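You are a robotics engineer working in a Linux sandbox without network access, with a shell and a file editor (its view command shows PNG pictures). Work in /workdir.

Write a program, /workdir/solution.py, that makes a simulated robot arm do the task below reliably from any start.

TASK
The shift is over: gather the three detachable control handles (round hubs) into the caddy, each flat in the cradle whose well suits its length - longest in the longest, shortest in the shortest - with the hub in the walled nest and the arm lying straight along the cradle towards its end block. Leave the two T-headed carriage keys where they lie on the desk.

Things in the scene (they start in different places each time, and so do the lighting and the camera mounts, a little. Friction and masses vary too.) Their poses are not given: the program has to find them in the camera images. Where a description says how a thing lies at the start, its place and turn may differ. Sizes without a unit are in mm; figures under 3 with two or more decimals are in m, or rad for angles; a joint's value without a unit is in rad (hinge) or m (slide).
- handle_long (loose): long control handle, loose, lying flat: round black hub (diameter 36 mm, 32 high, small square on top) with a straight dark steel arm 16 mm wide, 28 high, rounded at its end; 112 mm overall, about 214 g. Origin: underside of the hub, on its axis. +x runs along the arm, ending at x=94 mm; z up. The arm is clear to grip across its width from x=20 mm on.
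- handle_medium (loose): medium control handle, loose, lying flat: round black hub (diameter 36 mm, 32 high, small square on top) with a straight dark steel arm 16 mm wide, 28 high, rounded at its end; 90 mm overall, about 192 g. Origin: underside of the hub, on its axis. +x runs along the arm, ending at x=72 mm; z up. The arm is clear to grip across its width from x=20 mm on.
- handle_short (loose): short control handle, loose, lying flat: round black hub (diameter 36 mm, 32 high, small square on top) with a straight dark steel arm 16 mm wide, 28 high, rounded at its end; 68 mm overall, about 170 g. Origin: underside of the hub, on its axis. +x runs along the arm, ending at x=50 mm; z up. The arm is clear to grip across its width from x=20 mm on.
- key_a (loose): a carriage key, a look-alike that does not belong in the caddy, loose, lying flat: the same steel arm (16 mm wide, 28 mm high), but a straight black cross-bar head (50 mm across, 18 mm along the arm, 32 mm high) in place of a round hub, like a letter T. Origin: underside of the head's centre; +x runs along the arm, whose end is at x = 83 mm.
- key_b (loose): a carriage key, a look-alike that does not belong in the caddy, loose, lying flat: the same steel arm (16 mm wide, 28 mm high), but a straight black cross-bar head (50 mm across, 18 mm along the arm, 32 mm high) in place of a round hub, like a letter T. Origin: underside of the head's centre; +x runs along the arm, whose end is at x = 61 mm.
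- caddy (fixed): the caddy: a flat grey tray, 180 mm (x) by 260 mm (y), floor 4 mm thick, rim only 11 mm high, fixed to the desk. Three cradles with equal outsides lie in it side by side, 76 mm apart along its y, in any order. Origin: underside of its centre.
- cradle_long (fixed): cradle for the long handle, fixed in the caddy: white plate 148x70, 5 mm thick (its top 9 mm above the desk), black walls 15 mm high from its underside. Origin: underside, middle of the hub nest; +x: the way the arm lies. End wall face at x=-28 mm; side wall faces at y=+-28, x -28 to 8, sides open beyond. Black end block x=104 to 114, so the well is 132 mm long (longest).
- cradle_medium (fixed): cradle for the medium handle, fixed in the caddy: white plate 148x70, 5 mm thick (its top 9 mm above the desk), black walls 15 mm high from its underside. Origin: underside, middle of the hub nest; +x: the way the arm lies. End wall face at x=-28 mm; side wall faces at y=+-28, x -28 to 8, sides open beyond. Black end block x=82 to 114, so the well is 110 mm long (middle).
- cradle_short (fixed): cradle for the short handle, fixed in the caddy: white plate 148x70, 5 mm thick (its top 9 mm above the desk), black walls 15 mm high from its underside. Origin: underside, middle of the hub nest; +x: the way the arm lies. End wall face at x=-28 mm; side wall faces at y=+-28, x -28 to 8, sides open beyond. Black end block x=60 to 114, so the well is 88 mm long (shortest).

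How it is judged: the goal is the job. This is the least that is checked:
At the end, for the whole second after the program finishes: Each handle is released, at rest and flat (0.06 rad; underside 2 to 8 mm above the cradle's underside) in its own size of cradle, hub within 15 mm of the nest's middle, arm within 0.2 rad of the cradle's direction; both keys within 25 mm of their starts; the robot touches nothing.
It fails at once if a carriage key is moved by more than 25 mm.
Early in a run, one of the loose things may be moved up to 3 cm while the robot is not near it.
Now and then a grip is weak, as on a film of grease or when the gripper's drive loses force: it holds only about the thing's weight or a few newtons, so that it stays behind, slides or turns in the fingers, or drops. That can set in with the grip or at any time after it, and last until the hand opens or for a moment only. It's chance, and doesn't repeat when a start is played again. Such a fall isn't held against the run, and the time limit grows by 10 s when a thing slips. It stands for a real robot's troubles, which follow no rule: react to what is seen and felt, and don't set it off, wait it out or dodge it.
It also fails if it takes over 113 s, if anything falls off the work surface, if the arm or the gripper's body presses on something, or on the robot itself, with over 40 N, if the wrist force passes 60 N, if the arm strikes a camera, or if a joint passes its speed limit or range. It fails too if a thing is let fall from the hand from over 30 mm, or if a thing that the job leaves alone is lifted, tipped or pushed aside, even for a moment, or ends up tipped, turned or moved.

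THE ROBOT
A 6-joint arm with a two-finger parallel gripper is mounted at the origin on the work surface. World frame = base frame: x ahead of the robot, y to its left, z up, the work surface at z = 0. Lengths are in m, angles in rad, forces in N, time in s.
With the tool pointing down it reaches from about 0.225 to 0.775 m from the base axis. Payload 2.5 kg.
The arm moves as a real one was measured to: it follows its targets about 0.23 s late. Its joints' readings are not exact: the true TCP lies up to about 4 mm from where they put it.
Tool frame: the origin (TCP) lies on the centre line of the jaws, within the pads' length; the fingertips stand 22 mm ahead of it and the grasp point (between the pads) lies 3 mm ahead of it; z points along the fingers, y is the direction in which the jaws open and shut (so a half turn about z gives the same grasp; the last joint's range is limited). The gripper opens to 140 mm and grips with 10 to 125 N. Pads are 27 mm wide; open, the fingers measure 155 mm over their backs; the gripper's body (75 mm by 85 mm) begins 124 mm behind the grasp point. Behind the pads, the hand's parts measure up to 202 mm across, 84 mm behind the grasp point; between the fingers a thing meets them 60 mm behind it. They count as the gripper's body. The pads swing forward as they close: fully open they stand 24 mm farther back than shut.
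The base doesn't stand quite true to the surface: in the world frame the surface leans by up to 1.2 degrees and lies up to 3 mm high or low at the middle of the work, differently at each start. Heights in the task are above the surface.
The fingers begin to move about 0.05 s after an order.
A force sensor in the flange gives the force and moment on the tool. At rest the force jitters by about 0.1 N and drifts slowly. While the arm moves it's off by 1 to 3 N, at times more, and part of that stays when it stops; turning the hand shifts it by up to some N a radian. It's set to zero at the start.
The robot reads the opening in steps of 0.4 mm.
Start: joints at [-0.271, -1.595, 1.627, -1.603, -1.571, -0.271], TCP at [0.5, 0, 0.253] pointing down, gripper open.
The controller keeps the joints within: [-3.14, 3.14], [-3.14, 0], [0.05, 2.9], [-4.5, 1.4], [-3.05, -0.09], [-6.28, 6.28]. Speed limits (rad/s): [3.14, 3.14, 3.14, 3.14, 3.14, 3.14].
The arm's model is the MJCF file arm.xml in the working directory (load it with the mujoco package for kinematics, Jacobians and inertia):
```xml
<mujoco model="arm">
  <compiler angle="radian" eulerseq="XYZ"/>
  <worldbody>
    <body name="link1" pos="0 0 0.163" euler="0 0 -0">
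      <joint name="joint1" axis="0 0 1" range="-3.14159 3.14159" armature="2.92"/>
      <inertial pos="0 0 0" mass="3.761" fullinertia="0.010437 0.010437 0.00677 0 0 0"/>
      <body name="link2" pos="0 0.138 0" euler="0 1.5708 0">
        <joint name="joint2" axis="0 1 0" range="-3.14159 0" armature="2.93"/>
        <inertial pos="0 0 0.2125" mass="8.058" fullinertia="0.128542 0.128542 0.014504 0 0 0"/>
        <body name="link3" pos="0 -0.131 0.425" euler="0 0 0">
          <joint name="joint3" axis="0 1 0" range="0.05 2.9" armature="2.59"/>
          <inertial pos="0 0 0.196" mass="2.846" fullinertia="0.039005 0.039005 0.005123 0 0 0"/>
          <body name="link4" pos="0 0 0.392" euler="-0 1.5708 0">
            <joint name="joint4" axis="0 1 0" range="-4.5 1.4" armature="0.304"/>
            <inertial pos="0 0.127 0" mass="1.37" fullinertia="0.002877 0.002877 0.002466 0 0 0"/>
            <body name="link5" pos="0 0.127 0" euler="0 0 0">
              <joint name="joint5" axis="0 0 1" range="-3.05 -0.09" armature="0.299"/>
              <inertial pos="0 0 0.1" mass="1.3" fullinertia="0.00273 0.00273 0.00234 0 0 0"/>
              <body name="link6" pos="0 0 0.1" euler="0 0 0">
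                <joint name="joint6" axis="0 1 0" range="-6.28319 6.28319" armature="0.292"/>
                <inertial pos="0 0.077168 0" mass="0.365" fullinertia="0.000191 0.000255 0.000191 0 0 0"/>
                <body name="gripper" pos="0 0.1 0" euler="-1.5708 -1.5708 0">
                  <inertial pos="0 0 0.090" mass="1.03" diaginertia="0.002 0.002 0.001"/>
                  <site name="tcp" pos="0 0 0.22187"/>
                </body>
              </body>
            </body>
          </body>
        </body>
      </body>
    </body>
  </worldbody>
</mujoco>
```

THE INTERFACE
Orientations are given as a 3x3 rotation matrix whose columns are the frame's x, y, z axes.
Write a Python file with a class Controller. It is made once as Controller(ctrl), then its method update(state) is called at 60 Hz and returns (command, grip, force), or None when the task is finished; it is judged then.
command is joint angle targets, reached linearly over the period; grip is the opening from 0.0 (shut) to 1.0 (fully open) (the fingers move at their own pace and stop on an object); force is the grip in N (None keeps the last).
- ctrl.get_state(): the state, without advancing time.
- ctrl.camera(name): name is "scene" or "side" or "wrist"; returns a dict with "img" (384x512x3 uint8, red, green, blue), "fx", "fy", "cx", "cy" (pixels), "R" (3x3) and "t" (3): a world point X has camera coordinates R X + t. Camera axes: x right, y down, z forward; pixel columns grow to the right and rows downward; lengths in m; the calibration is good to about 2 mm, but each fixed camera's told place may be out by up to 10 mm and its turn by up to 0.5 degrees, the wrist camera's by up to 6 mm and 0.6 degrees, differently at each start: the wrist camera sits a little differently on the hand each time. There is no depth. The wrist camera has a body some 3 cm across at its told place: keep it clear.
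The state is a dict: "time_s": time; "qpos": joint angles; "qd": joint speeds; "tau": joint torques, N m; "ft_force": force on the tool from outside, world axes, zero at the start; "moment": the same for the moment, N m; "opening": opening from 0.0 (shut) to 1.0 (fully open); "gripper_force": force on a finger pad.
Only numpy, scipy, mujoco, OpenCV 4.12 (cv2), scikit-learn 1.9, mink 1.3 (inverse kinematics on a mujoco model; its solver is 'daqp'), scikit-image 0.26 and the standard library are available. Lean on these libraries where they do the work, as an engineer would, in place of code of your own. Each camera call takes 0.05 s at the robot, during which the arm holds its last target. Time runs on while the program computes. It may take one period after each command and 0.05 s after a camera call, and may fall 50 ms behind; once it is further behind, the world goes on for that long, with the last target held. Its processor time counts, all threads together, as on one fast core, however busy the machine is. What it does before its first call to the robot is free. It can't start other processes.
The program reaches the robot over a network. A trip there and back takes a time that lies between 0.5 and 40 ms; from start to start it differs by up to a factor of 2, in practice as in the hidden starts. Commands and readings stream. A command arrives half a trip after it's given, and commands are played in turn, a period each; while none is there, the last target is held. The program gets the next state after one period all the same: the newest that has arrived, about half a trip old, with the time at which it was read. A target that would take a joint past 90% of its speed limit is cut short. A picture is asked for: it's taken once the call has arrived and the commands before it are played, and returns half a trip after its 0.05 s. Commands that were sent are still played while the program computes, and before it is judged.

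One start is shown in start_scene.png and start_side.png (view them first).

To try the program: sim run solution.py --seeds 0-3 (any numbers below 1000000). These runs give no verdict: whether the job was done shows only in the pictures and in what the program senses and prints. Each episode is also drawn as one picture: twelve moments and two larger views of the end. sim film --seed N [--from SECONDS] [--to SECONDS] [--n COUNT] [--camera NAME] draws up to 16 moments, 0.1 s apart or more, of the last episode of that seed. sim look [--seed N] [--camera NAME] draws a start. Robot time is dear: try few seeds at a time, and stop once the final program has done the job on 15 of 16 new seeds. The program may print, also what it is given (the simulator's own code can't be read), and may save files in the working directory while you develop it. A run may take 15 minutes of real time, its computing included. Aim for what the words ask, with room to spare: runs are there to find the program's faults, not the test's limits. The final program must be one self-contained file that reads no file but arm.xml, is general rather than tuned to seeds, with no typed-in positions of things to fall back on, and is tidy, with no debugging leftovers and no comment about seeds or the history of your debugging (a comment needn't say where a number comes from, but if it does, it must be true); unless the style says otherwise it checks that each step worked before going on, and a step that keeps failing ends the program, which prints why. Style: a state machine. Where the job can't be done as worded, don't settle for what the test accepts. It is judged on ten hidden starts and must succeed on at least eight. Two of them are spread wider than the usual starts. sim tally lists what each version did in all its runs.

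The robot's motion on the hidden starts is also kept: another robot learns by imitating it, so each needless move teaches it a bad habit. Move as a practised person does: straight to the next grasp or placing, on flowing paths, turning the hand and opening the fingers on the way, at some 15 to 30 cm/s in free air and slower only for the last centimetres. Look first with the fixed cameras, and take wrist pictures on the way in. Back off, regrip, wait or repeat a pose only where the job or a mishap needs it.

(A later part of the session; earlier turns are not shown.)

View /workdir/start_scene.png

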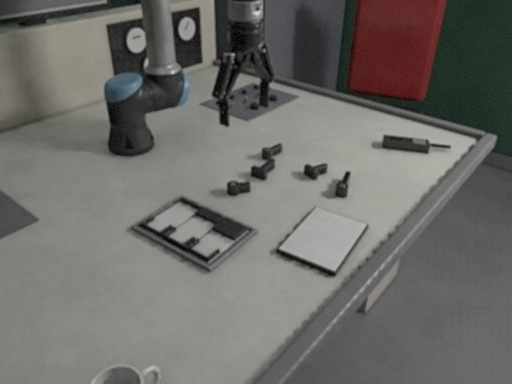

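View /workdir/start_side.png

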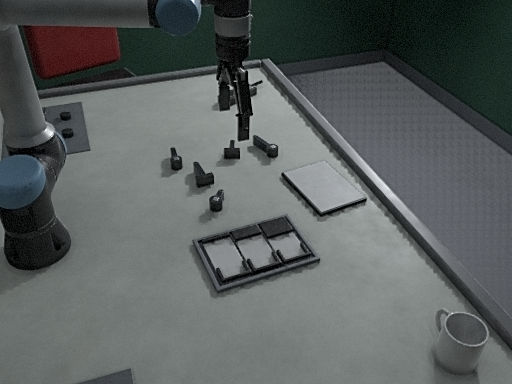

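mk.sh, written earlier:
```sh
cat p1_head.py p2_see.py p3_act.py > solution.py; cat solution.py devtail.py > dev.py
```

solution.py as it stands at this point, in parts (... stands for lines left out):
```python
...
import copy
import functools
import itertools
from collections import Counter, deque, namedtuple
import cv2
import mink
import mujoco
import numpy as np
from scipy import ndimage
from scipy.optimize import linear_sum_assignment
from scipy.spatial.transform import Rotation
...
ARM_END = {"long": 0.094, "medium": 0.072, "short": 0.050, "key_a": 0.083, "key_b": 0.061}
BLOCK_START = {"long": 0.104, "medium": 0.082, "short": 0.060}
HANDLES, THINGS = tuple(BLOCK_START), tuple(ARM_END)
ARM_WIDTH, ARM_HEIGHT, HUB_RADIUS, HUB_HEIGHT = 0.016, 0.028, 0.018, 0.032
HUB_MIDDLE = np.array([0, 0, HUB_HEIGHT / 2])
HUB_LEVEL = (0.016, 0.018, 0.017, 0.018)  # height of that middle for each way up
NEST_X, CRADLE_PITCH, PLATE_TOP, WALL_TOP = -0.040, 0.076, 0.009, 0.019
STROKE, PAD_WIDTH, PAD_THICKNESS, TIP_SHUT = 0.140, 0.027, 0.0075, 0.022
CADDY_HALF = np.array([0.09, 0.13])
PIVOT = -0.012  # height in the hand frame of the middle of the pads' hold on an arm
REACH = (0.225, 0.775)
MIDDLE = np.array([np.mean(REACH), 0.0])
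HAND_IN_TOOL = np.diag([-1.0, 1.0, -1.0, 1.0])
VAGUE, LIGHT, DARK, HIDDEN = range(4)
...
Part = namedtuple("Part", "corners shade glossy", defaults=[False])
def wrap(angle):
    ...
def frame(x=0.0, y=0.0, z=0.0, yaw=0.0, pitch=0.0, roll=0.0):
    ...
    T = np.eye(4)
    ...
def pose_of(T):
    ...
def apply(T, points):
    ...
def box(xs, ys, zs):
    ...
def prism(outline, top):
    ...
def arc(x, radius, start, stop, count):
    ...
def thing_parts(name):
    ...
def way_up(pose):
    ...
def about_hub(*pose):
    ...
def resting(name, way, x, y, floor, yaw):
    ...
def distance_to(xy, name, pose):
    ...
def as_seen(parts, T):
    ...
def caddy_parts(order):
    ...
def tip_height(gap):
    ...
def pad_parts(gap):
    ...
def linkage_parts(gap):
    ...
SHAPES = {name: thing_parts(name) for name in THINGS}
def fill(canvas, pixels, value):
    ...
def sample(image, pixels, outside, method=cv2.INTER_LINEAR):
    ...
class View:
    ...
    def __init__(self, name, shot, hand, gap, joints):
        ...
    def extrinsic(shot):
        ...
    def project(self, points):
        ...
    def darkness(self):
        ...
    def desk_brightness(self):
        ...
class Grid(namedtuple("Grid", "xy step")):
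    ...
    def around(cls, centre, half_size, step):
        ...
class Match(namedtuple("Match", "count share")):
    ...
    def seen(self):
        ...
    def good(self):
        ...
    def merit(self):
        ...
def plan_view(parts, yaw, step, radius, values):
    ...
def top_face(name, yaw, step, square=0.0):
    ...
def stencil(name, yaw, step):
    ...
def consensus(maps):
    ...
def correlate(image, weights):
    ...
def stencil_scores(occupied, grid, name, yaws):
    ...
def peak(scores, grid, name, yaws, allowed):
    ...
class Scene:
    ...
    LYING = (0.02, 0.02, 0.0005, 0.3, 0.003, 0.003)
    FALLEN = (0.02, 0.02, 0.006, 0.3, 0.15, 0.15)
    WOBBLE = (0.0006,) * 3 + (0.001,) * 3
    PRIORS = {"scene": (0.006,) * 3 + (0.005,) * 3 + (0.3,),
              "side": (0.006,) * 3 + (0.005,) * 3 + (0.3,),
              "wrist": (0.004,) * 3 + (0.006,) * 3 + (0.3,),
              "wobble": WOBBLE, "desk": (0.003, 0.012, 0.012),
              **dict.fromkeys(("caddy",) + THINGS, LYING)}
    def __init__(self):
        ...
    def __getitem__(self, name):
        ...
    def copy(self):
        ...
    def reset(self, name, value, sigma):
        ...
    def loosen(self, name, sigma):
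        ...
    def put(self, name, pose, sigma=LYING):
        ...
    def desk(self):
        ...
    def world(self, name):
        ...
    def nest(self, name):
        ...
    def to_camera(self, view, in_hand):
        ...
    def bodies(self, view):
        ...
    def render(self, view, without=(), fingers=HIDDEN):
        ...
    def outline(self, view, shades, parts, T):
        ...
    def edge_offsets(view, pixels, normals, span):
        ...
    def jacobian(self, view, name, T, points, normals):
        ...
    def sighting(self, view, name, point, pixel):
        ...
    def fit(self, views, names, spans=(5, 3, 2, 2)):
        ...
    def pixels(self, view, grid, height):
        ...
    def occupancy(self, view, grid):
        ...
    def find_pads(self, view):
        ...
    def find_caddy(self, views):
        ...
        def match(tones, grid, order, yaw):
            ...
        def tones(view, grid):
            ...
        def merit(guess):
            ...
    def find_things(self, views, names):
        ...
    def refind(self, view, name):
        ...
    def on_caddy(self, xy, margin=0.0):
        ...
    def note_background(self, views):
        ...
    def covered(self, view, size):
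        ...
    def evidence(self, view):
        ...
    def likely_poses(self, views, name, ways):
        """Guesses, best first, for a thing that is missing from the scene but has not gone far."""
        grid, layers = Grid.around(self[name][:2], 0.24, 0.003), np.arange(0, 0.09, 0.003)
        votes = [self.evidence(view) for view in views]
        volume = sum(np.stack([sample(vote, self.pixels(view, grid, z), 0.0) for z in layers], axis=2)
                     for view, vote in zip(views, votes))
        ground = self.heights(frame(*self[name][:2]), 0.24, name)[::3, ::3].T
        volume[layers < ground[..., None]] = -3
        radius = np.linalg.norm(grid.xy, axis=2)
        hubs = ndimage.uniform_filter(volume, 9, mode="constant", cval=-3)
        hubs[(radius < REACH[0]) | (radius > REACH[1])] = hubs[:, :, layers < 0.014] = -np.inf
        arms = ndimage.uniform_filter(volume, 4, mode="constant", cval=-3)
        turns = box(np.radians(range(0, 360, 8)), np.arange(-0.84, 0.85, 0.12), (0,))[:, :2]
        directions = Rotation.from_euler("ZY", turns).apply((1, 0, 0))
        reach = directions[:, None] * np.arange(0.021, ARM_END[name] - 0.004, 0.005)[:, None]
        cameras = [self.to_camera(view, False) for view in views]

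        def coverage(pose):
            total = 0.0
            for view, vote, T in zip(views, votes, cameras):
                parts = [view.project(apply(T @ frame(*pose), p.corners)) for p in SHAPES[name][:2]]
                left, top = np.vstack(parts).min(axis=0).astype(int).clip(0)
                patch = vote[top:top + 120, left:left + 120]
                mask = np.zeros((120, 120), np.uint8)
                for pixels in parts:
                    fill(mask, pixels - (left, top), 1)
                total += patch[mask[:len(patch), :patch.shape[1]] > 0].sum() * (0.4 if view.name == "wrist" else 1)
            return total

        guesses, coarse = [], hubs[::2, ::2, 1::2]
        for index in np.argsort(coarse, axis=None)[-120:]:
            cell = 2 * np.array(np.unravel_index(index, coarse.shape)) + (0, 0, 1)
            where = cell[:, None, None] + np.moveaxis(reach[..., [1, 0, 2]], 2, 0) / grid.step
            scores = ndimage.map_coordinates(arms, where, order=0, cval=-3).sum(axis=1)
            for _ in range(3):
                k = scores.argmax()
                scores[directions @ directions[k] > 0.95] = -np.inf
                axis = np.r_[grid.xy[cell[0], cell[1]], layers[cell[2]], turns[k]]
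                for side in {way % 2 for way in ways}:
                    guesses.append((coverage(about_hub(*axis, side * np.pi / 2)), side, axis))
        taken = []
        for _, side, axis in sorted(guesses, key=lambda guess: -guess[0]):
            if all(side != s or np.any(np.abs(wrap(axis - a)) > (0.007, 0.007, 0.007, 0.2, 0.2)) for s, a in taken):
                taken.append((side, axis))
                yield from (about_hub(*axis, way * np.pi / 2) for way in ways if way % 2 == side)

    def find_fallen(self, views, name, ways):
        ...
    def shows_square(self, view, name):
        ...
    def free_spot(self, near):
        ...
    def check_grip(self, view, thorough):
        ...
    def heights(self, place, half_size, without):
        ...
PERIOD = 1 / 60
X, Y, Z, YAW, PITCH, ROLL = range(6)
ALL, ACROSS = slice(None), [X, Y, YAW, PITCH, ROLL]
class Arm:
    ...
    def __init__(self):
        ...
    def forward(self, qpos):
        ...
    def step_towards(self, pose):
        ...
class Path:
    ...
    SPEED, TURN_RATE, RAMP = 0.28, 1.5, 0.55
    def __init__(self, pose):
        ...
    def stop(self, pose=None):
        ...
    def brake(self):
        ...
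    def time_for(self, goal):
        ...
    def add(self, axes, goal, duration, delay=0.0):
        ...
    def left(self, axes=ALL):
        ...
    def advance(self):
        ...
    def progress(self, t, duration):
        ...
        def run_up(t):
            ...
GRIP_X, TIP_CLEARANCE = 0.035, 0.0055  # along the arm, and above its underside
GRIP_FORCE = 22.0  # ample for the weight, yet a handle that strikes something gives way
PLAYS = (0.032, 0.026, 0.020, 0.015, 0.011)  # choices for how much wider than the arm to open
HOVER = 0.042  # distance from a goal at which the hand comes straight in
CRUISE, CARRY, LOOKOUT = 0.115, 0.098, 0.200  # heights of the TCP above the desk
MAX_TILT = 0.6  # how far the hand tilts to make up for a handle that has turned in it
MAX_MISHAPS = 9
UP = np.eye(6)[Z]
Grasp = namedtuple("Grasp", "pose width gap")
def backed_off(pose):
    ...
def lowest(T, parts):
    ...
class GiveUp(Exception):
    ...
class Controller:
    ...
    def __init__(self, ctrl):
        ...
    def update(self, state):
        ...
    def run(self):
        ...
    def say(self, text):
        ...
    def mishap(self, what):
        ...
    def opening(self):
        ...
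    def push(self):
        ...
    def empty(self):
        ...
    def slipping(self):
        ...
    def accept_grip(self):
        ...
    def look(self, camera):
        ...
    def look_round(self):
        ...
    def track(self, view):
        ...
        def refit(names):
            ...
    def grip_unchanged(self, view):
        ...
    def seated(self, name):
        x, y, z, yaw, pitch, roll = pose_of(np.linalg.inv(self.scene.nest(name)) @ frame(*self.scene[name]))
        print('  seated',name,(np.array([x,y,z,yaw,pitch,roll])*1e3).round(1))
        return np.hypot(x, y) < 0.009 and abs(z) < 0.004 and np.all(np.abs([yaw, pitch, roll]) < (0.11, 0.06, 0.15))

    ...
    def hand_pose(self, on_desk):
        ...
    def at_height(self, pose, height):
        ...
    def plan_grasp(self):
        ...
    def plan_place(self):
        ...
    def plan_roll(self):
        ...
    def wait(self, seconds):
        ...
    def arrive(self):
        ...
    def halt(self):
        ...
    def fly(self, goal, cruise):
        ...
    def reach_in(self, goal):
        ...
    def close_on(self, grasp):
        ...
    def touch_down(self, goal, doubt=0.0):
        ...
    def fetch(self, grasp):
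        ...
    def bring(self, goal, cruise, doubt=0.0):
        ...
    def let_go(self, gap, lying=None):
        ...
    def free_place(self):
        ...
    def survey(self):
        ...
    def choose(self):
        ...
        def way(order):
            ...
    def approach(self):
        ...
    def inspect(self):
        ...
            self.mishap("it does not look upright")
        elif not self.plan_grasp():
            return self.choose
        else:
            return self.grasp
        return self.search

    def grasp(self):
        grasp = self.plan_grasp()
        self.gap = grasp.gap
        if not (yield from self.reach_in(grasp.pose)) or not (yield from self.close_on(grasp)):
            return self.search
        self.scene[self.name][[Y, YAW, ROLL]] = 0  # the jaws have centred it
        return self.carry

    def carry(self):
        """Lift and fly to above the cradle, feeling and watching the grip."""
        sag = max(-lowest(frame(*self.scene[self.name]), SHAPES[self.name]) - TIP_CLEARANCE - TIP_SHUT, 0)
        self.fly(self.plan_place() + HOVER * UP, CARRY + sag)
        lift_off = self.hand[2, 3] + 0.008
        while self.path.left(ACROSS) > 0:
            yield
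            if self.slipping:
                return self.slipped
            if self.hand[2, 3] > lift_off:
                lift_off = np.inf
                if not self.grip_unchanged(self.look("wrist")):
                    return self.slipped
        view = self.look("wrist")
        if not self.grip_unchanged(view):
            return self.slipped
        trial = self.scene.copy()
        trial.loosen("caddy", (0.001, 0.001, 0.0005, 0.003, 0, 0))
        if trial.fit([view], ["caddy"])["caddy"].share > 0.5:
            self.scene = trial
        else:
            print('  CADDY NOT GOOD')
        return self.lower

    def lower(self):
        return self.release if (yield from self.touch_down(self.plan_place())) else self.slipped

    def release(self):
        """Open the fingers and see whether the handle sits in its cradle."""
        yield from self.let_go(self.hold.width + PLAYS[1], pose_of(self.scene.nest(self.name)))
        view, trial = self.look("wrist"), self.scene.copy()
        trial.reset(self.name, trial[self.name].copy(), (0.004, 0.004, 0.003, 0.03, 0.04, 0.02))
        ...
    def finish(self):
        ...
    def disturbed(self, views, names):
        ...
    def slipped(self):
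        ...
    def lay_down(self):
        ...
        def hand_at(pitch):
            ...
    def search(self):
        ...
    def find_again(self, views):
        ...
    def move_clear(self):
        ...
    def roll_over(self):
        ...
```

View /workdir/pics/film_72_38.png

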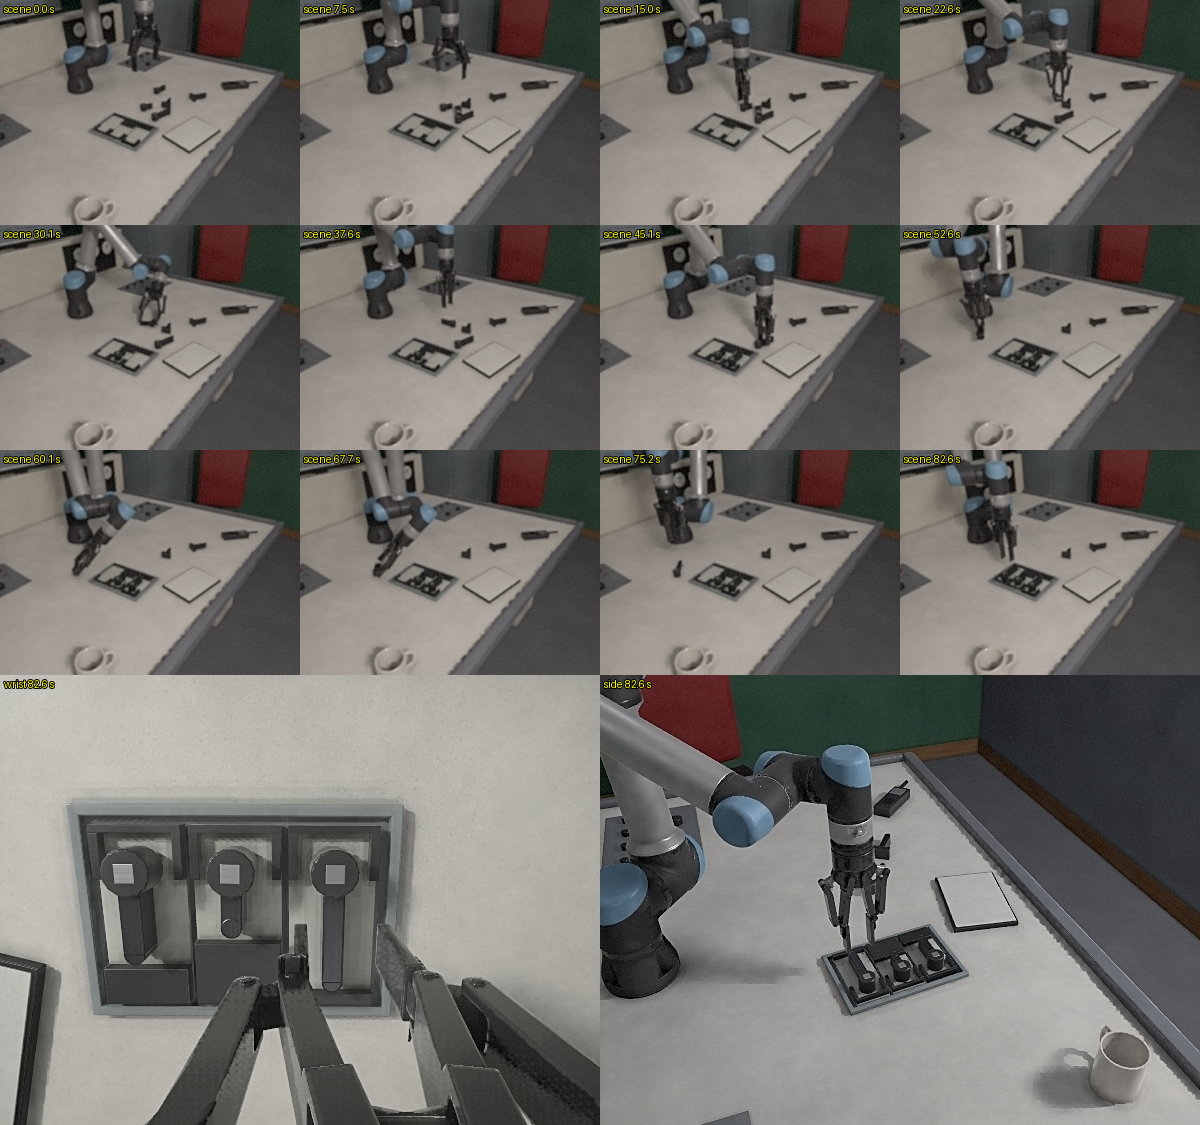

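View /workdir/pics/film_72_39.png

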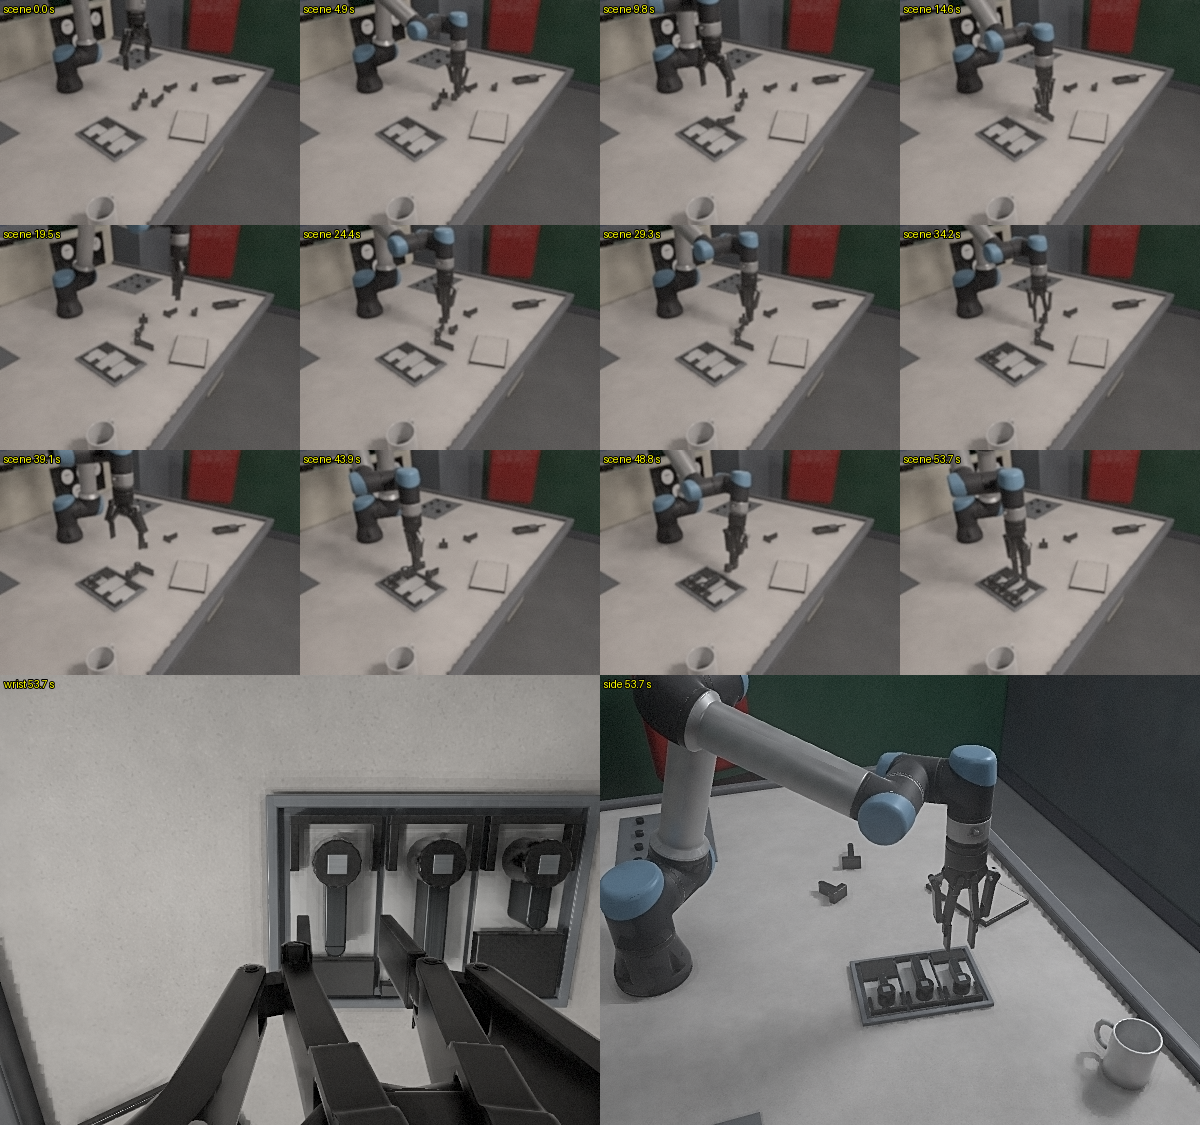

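```bash
cd /workdir; mkdir -p old; cp p1_head.py p2_see.py p3_act.py old/
python - <<'E'
import re
for f in ('p2_see.py','p3_act.py'):
    s=open(f).read()
    s=s.replace("        else:\n            print('  CADDY NOT GOOD')\n","")
    L=[l for l in s.split('\n') if not (re.match(r"\s*print\(['\"](  |%\.2f)",l) or re.match(r"\s*self\.dbg",l))]
    open(f,'w').write('\n'.join(L))
E
sh mk.sh; grep -n "print\|dbg" solution.py; python -m pyflakes solution.py; awk 'length>108{print FILENAME":"FNR": "$0}' p?_*.py
python - <<'E'
import re,collections
s=open('/workdir/solution.py').read()
c=collections.Counter(re.findall(r'[A-Za-z_]\w*',s))
import ast
t=ast.parse(s)
names={n.name for n in ast.walk(t) if isinstance(n,(ast.FunctionDef,ast.ClassDef))}|{n.id for n in ast.walk(t) if isinstance(n,ast.Name)}|{n.attr for n in ast.walk(t) if isinstance(n,ast.Attribute) and isinstance(n.ctx,ast.Store)}
print([n for n in names if c[n]==1])
for f in ast.walk(t):
    if isinstance(f,ast.FunctionDef):
        loads={n.id for n in ast.walk(f) if isinstance(n,ast.Name) and isinstance(n.ctx,ast.Load)}
        st={n.id for n in ast.walk(f) if isinstance(n,ast.Name) and isinstance(n.ctx,ast.Store)}|{a.arg for a in f.args.args}
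        u=st-loads-{'_','self'}
        if u: print(f.name,u)
E
```

```text
277:    """Weights that favour a thing's footprint with clear desk round it, and its area."""
948:        print(f"{self.state['time_s']:6.2f} s  {text}")
p2_see.py:41:         _, labels, stats, _ = cv2.connectedComponentsWithStats((dark < 0.7).astype(np.uint8), connectivity=4)
p2_see.py:396:         pixels = [v.project(apply(self.to_camera(v, False), np.append(match(m, grid, self.order, yaw)[1], point[2])))
p2_see.py:520:                 total += patch[mask[:len(patch), :patch.shape[1]] > 0].sum() * (0.4 if view.name == "wrist" else 1)
p2_see.py:536:             if all(side != s or np.any(np.abs(wrap(axis - a)) > (0.007, 0.007, 0.007, 0.2, 0.2)) for s, a in taken):
p2_see.py:547:             if len(results) >= 12 and len(results) % 2 == 0 and max(m.share * (m.count > 80) for _, m in results) > 0.85:
p3_act.py:62:         return max(cruise + self.RAMP, 0.3) if cruise > self.RAMP else max(2 * np.sqrt(cruise * self.RAMP), 0.3)
p3_act.py:249:         return np.hypot(x, y) < 0.009 and abs(z) < 0.004 and np.all(np.abs([yaw, pitch, roll]) < (0.11, 0.06, 0.15))
p3_act.py:277:         holds = [(x, *arm, TIP_CLEARANCE, x - GRIP_X) for x in np.arange(GRIP_X, ARM_END[self.name] - 0.007, 0.006)]
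p3_act.py:291:                 below = heights[low[0]:high[0] + 1, low[1]:high[1] + 1].max() + fingers @ np.abs(np.sin(lean))
p3_act.py:295:                     plans.append((cost - play - 4 * overlap + 0.05 * (margin < 0.005), width, play, axis, tips))
p3_act.py:397:         self.mishap(f"the fingers stopped {self.opening * 1000:.0f} mm apart, not {grasp.width * 1000:.0f} mm")
p3_act.py:608:                 self.scene[self.name][:] = pose_of(frame(z=PIVOT - 0.005, pitch=-1.4) @ frame(-GRIP_X, 0, -ARM_HEIGHT / 2))
['enumerate', 'classmethod', 'StopIteration', 'print', 'Exception', '__getitem__']
```

```bash
cd /workdir; python - <<'E'
def rep(f,pairs):
    s=open(f).read()
    for a,b in pairs:
        assert s.count(a)==1,(a,s.count(a))
        s=s.replace(a,b)
    open(f,'w').write(s)
rep('p2_see.py',[
("""        _, labels, stats, _ = cv2.connectedComponentsWithStats((dark < 0.7).astype(np.uint8), connectivity=4)
""","""        light = (dark < 0.7).astype(np.uint8)
        _, labels, stats, _ = cv2.connectedComponentsWithStats(light, connectivity=4)
"""),
("""        pixels = [v.project(apply(self.to_camera(v, False), np.append(match(m, grid, self.order, yaw)[1], point[2])))
                  for v, m in zip(views, maps)]
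""","""        places = [np.append(match(m, grid, self.order, yaw)[1], point[2]) for m in maps]
        pixels = [v.project(apply(self.to_camera(v, False), place)) for v, place in zip(views, places)]
"""),
("""                total += patch[mask[:len(patch), :patch.shape[1]] > 0].sum() * (0.4 if view.name == "wrist" else 1)
""","""                weight = 0.4 if view.name == "wrist" else 1
                total += weight * patch[mask[:len(patch), :patch.shape[1]] > 0].sum()
"""),
("""        taken = []
        for _, side, axis in sorted(guesses, key=lambda guess: -guess[0]):
            if all(side != s or np.any(np.abs(wrap(axis - a)) > (0.007, 0.007, 0.007, 0.2, 0.2)) for s, a in taken):
""","""        taken, apart = [], (0.007, 0.007, 0.007, 0.2, 0.2)
        for _, side, axis in sorted(guesses, key=lambda guess: -guess[0]):
            if all(side != s or np.any(np.abs(wrap(axis - a)) > apart) for s, a in taken):
"""),
("""            if len(results) >= 12 and len(results) % 2 == 0 and max(m.share * (m.count > 80) for _, m in results) > 0.85:
""","""            convincing = any(m.count > 80 and m.share > 0.85 for _, m in results)
            if convincing and len(results) >= 12 and len(results) % 2 == 0:
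"""),
])
rep('p3_act.py',[
("""        return max(cruise + self.RAMP, 0.3) if cruise > self.RAMP else max(2 * np.sqrt(cruise * self.RAMP), 0.3)
""","""        return cruise + self.RAMP if cruise > self.RAMP else max(2 * np.sqrt(cruise * self.RAMP), 0.3)
"""),
("""        x, y, z, yaw, pitch, roll = pose_of(np.linalg.inv(self.scene.nest(name)) @ frame(*self.scene[name]))
        return np.hypot(x, y) < 0.009 and abs(z) < 0.004 and np.all(np.abs([yaw, pitch, roll]) < (0.11, 0.06, 0.15))
""","""        error = pose_of(np.linalg.inv(self.scene.nest(name)) @ frame(*self.scene[name]))
        return np.hypot(*error[:2]) < 0.009 and np.all(np.abs(error[Z:]) < (0.004, 0.11, 0.06, 0.15))
"""),
("""        holds = [(x, *arm, TIP_CLEARANCE, x - GRIP_X) for x in np.arange(GRIP_X, ARM_END[self.name] - 0.007, 0.006)]
""","""        holds = [(x, *arm, TIP_CLEARANCE, x - GRIP_X)
                 for x in np.arange(GRIP_X, ARM_END[self.name] - 0.007, 0.006)]
"""),
("""                below = heights[low[0]:high[0] + 1, low[1]:high[1] + 1].max() + fingers @ np.abs(np.sin(lean))
                tips = max(axis[2] - depth / 2 + clearance, below + 0.003)
""","""                below = heights[low[0]:high[0] + 1, low[1]:high[1] + 1].max()
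                tips = max(axis[2] - depth / 2 + clearance, below + fingers @ np.abs(np.sin(lean)) + 0.003)
"""),
("""                    plans.append((cost - play - 4 * overlap + 0.05 * (margin < 0.005), width, play, axis, tips))
""","""                    total = cost - play - 4 * overlap + 0.05 * (margin < 0.005)
                    plans.append((total, width, play, axis, tips))
"""),
("""        self.mishap(f"the fingers stopped {self.opening * 1000:.0f} mm apart, not {grasp.width * 1000:.0f} mm")
""","""        self.mishap(f"the fingers stopped at {self.opening * 1000:.0f} mm, not {grasp.width * 1000:.0f} mm")
"""),
("""                self.scene[self.name][:] = pose_of(frame(z=PIVOT - 0.005, pitch=-1.4) @ frame(-GRIP_X, 0, -ARM_HEIGHT / 2))
""","""                hanging = frame(z=PIVOT - 0.005, pitch=-1.4) @ frame(-GRIP_X, 0, -ARM_HEIGHT / 2)
                self.scene[self.name][:] = pose_of(hanging)
"""),
("""    def grasp(self):
        grasp""","""    def grasp(self):
        \"\"\"Come down over the handle and shut the fingers on it.\"\"\"
        grasp"""),
("""    def lower(self):
""","""    def lower(self):
        \"\"\"Set the handle down in its cradle.\"\"\"
"""),
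])
E
sh mk.sh; python -m py_compile solution.py; sed -n '/def survey/,/def finish/p' solution.py; sim run solution.py --seeds 200-203
```

```text
    def survey(self):
        """Find everything with all three cameras."""
        views = self.look_round()
        self.scene = Scene()
        pads = self.scene.find_pads(views[2])
        self.scene.find_caddy(views[:2])
        matches = self.scene.find_things(views, THINGS)
        unsure = [name for name, match in {"pads": pads, **matches}.items() if match.share < 0.4]
        if not unsure:
            self.scene.note_background(views[:2])
            return self.choose
        self.mishap(f"cannot make out {', '.join(unsure)}")
        yield
        return self.survey

    def choose(self):
        """Take the handles in the order that makes the shortest way."""
        def way(order):
            stops = [self.path.goal[:2]]
            for name in order:
                stops += [self.scene[name][:2], self.scene.nest(name)[:2, 3]]
            return np.linalg.norm(np.diff(stops, axis=0), axis=1).sum()

        yield
        if not self.todo:
            return self.finish
        for order in sorted(itertools.permutations(self.todo), key=way):
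            self.name = order[0]
            if way_up(self.scene[self.name]) and self.plan_roll():
                return self.roll_over
            if self.plan_grasp():
                return self.move_clear if way_up(self.scene[self.name]) else self.approach
        self.mishap("no room for the fingers beside it")
        return self.search

    def approach(self):
        """Fly towards the handle until the wrist camera has a good view of it."""
        grasp = self.plan_grasp()
        hover, self.gap = backed_off(grasp.pose), grasp.gap
        self.fly(hover, CRUISE)
        while self.path.left(ACROSS) > 0 or abs(self.hand[2, 3] - hover[Z] - 0.012) > 0.024:
            yield
        return self.inspect

    def inspect(self):
        """Make sure of the handle and its neighbours before the fingers go between them."""
        view = self.look("wrist")
        missing = yield from self.track(view)
        if missing:
            self.mishap(f"{', '.join(missing)} not seen where expected")
        elif not self.scene.shows_square(view, self.name):
            self.mishap("it does not look upright")
        elif not self.plan_grasp():
            return self.choose
        else:
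            return self.grasp
        return self.search

    def grasp(self):
        """Come down over the handle and shut the fingers on it."""
        grasp = self.plan_grasp()
        self.gap = grasp.gap
        if not (yield from self.reach_in(grasp.pose)) or not (yield from self.close_on(grasp)):
            return self.search
        self.scene[self.name][[Y, YAW, ROLL]] = 0  # the jaws have centred it
        return self.carry

    def carry(self):
        """Lift and fly to above the cradle, feeling and watching the grip."""
        sag = max(-lowest(frame(*self.scene[self.name]), SHAPES[self.name]) - TIP_CLEARANCE - TIP_SHUT, 0)
        self.fly(self.plan_place() + HOVER * UP, CARRY + sag)
        lift_off = self.hand[2, 3] + 0.008
        while self.path.left(ACROSS) > 0:
            yield
            if self.slipping:
                return self.slipped
            if self.hand[2, 3] > lift_off:
                lift_off = np.inf
                if not self.grip_unchanged(self.look("wrist")):
                    return self.slipped
        view = self.look("wrist")
        if not self.grip_unchanged(view):
            return self.slipped
        trial = self.scene.copy()
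        trial.loosen("caddy", (0.001, 0.001, 0.0005, 0.003, 0, 0))
        if trial.fit([view], ["caddy"])["caddy"].share > 0.5:
            self.scene = trial
        return self.lower

    def lower(self):
        """Set the handle down in its cradle."""
        return self.release if (yield from self.touch_down(self.plan_place())) else self.slipped

    def release(self):
        """Open the fingers and see whether the handle sits in its cradle."""
        yield from self.let_go(self.hold.width + PLAYS[1], pose_of(self.scene.nest(self.name)))
        view, trial = self.look("wrist"), self.scene.copy()
        trial.reset(self.name, trial[self.name].copy(), (0.004, 0.004, 0.003, 0.03, 0.04, 0.02))
        match = trial.fit([view], [self.name, "caddy"], (6, 4, 2, 2))[self.name]
        if not match.good:
            yield
            trial, match = self.scene.refind(view, self.name)
        if match.good:
            self.scene = trial
            if self.seated(self.name) and self.scene.shows_square(view, self.name):
                self.todo.remove(self.name)
                return self.choose
        self.mishap("it is not seen to sit in its cradle")
        return self.search

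    def finish(self):
seed 200: ran (27.42 s, 1.0 s of it while the program computed)
  peaks (forces smoothed over 0.04 s; joint_speed as a share of its limit): {'wrist_N': 21.69, 'joint_speed': 0.43}
  printed:
     25.83 s  all three handles are in their cradles
seed 201: ran (29.14 s, 1.18 s of it while the program computed)
  peaks (forces smoothed over 0.04 s; joint_speed as a share of its limit): {'wrist_N': 17.56, 'joint_speed': 0.52}
  printed:
     27.55 s  all three handles are in their cradles
seed 202: ran (31.47 s, 1.21 s of it while the program computed)
  peaks (forces smoothed over 0.04 s; joint_speed as a share of its limit): {'wrist_N': 13.22, 'joint_speed': 0.62}
  printed:
     14.13 s  long handle: it slipped in the fingers
     29.93 s  all three handles are in their cradles
seed 203: ran (25.42 s, 1.09 s of it while the program computed)
  peaks (forces smoothed over 0.04 s; joint_speed as a share of its limit): {'wrist_N': 20.37, 'joint_speed': 0.58}
  printed:
     23.88 s  all three handles are in their cradles
seed 200 drawn, picture: /workdir/pics/film_76_200.png
seed 201 drawn, picture: /workdir/pics/film_76_201.png
seed 202 drawn, picture: /workdir/pics/film_76_202.png
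seed 203 drawn, picture: /workdir/pics/film_76_203.png
4 run
```

```bash
cd /workdir; cat > ends.py <<'E'
import sys,glob,cv2,numpy as np,os
rows=[]
for s in sys.argv[1:]:
    f=max(glob.glob(f'pics/film_*_{s}.png'),key=os.path.getmtime); im=cv2.imread(f)
    e=im[675:].copy(); side=np.vstack([im[:225,:300],im[450:675,900:]])
    r=np.hstack([e,side]); cv2.putText(r,s,(10,60),0,1.2,(0,0,255),2); rows.append(r)
cv2.imwrite('a.png',np.vstack(rows))
E
python ends.py 200 201 202 203
```

View /workdir/a.png

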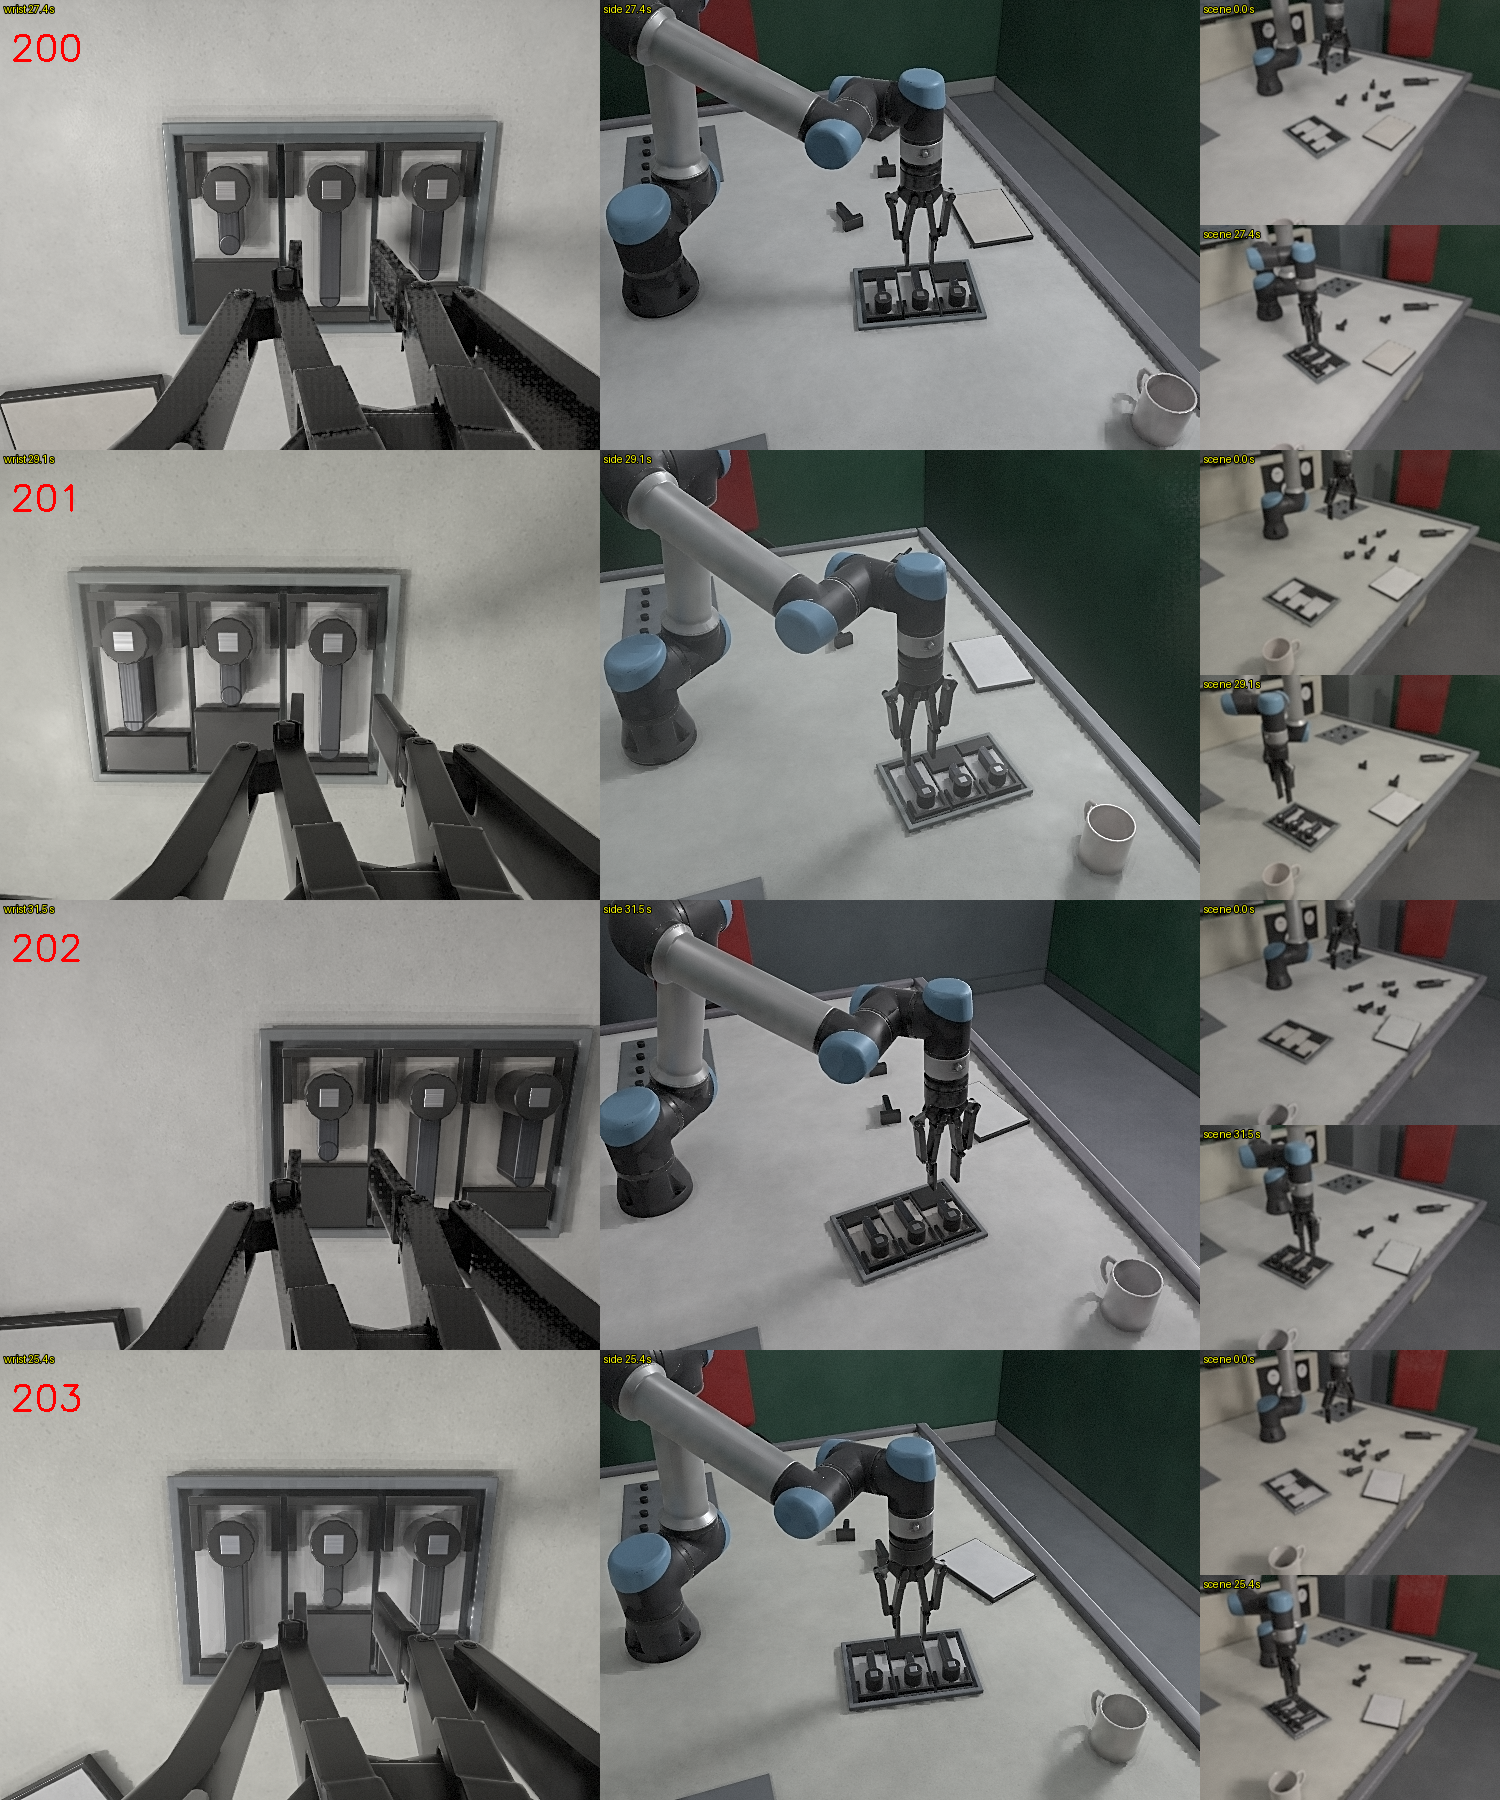

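```bash
cd /workdir; sim run solution.py --seeds 204-207 | grep -v drawn; python ends.py 204 205 206 207
```

View /workdir/a.png

```text
seed 204: ran (26.3 s, 1.06 s of it while the program computed)
  peaks (forces smoothed over 0.04 s; joint_speed as a share of its limit): {'wrist_N': 20.97, 'joint_speed': 0.58}
  printed:
     24.73 s  all three handles are in their cradles
seed 205: ran (40.13 s, 2.33 s of it while the program computed)
  peaks (forces smoothed over 0.04 s; joint_speed as a share of its limit): {'wrist_N': 18.81, 'joint_speed': 0.58}
  printed:
     22.50 s  long handle: it slipped in the fingers
     38.59 s  all three handles are in their cradles
seed 206: ran (28.0 s, 1.02 s of it while the program computed)
  peaks (forces smoothed over 0.04 s; joint_speed as a share of its limit): {'wrist_N': 17.06, 'joint_speed': 0.47}
  printed:
     26.42 s  all three handles are in their cradles
seed 207: ran (25.16 s, 1.23 s of it while the program computed)
  peaks (forces smoothed over 0.04 s; joint_speed as a share of its limit): {'wrist_N': 19.83, 'joint_speed': 0.6}
  printed:
     23.62 s  all three handles are in their cradles
4 run
```

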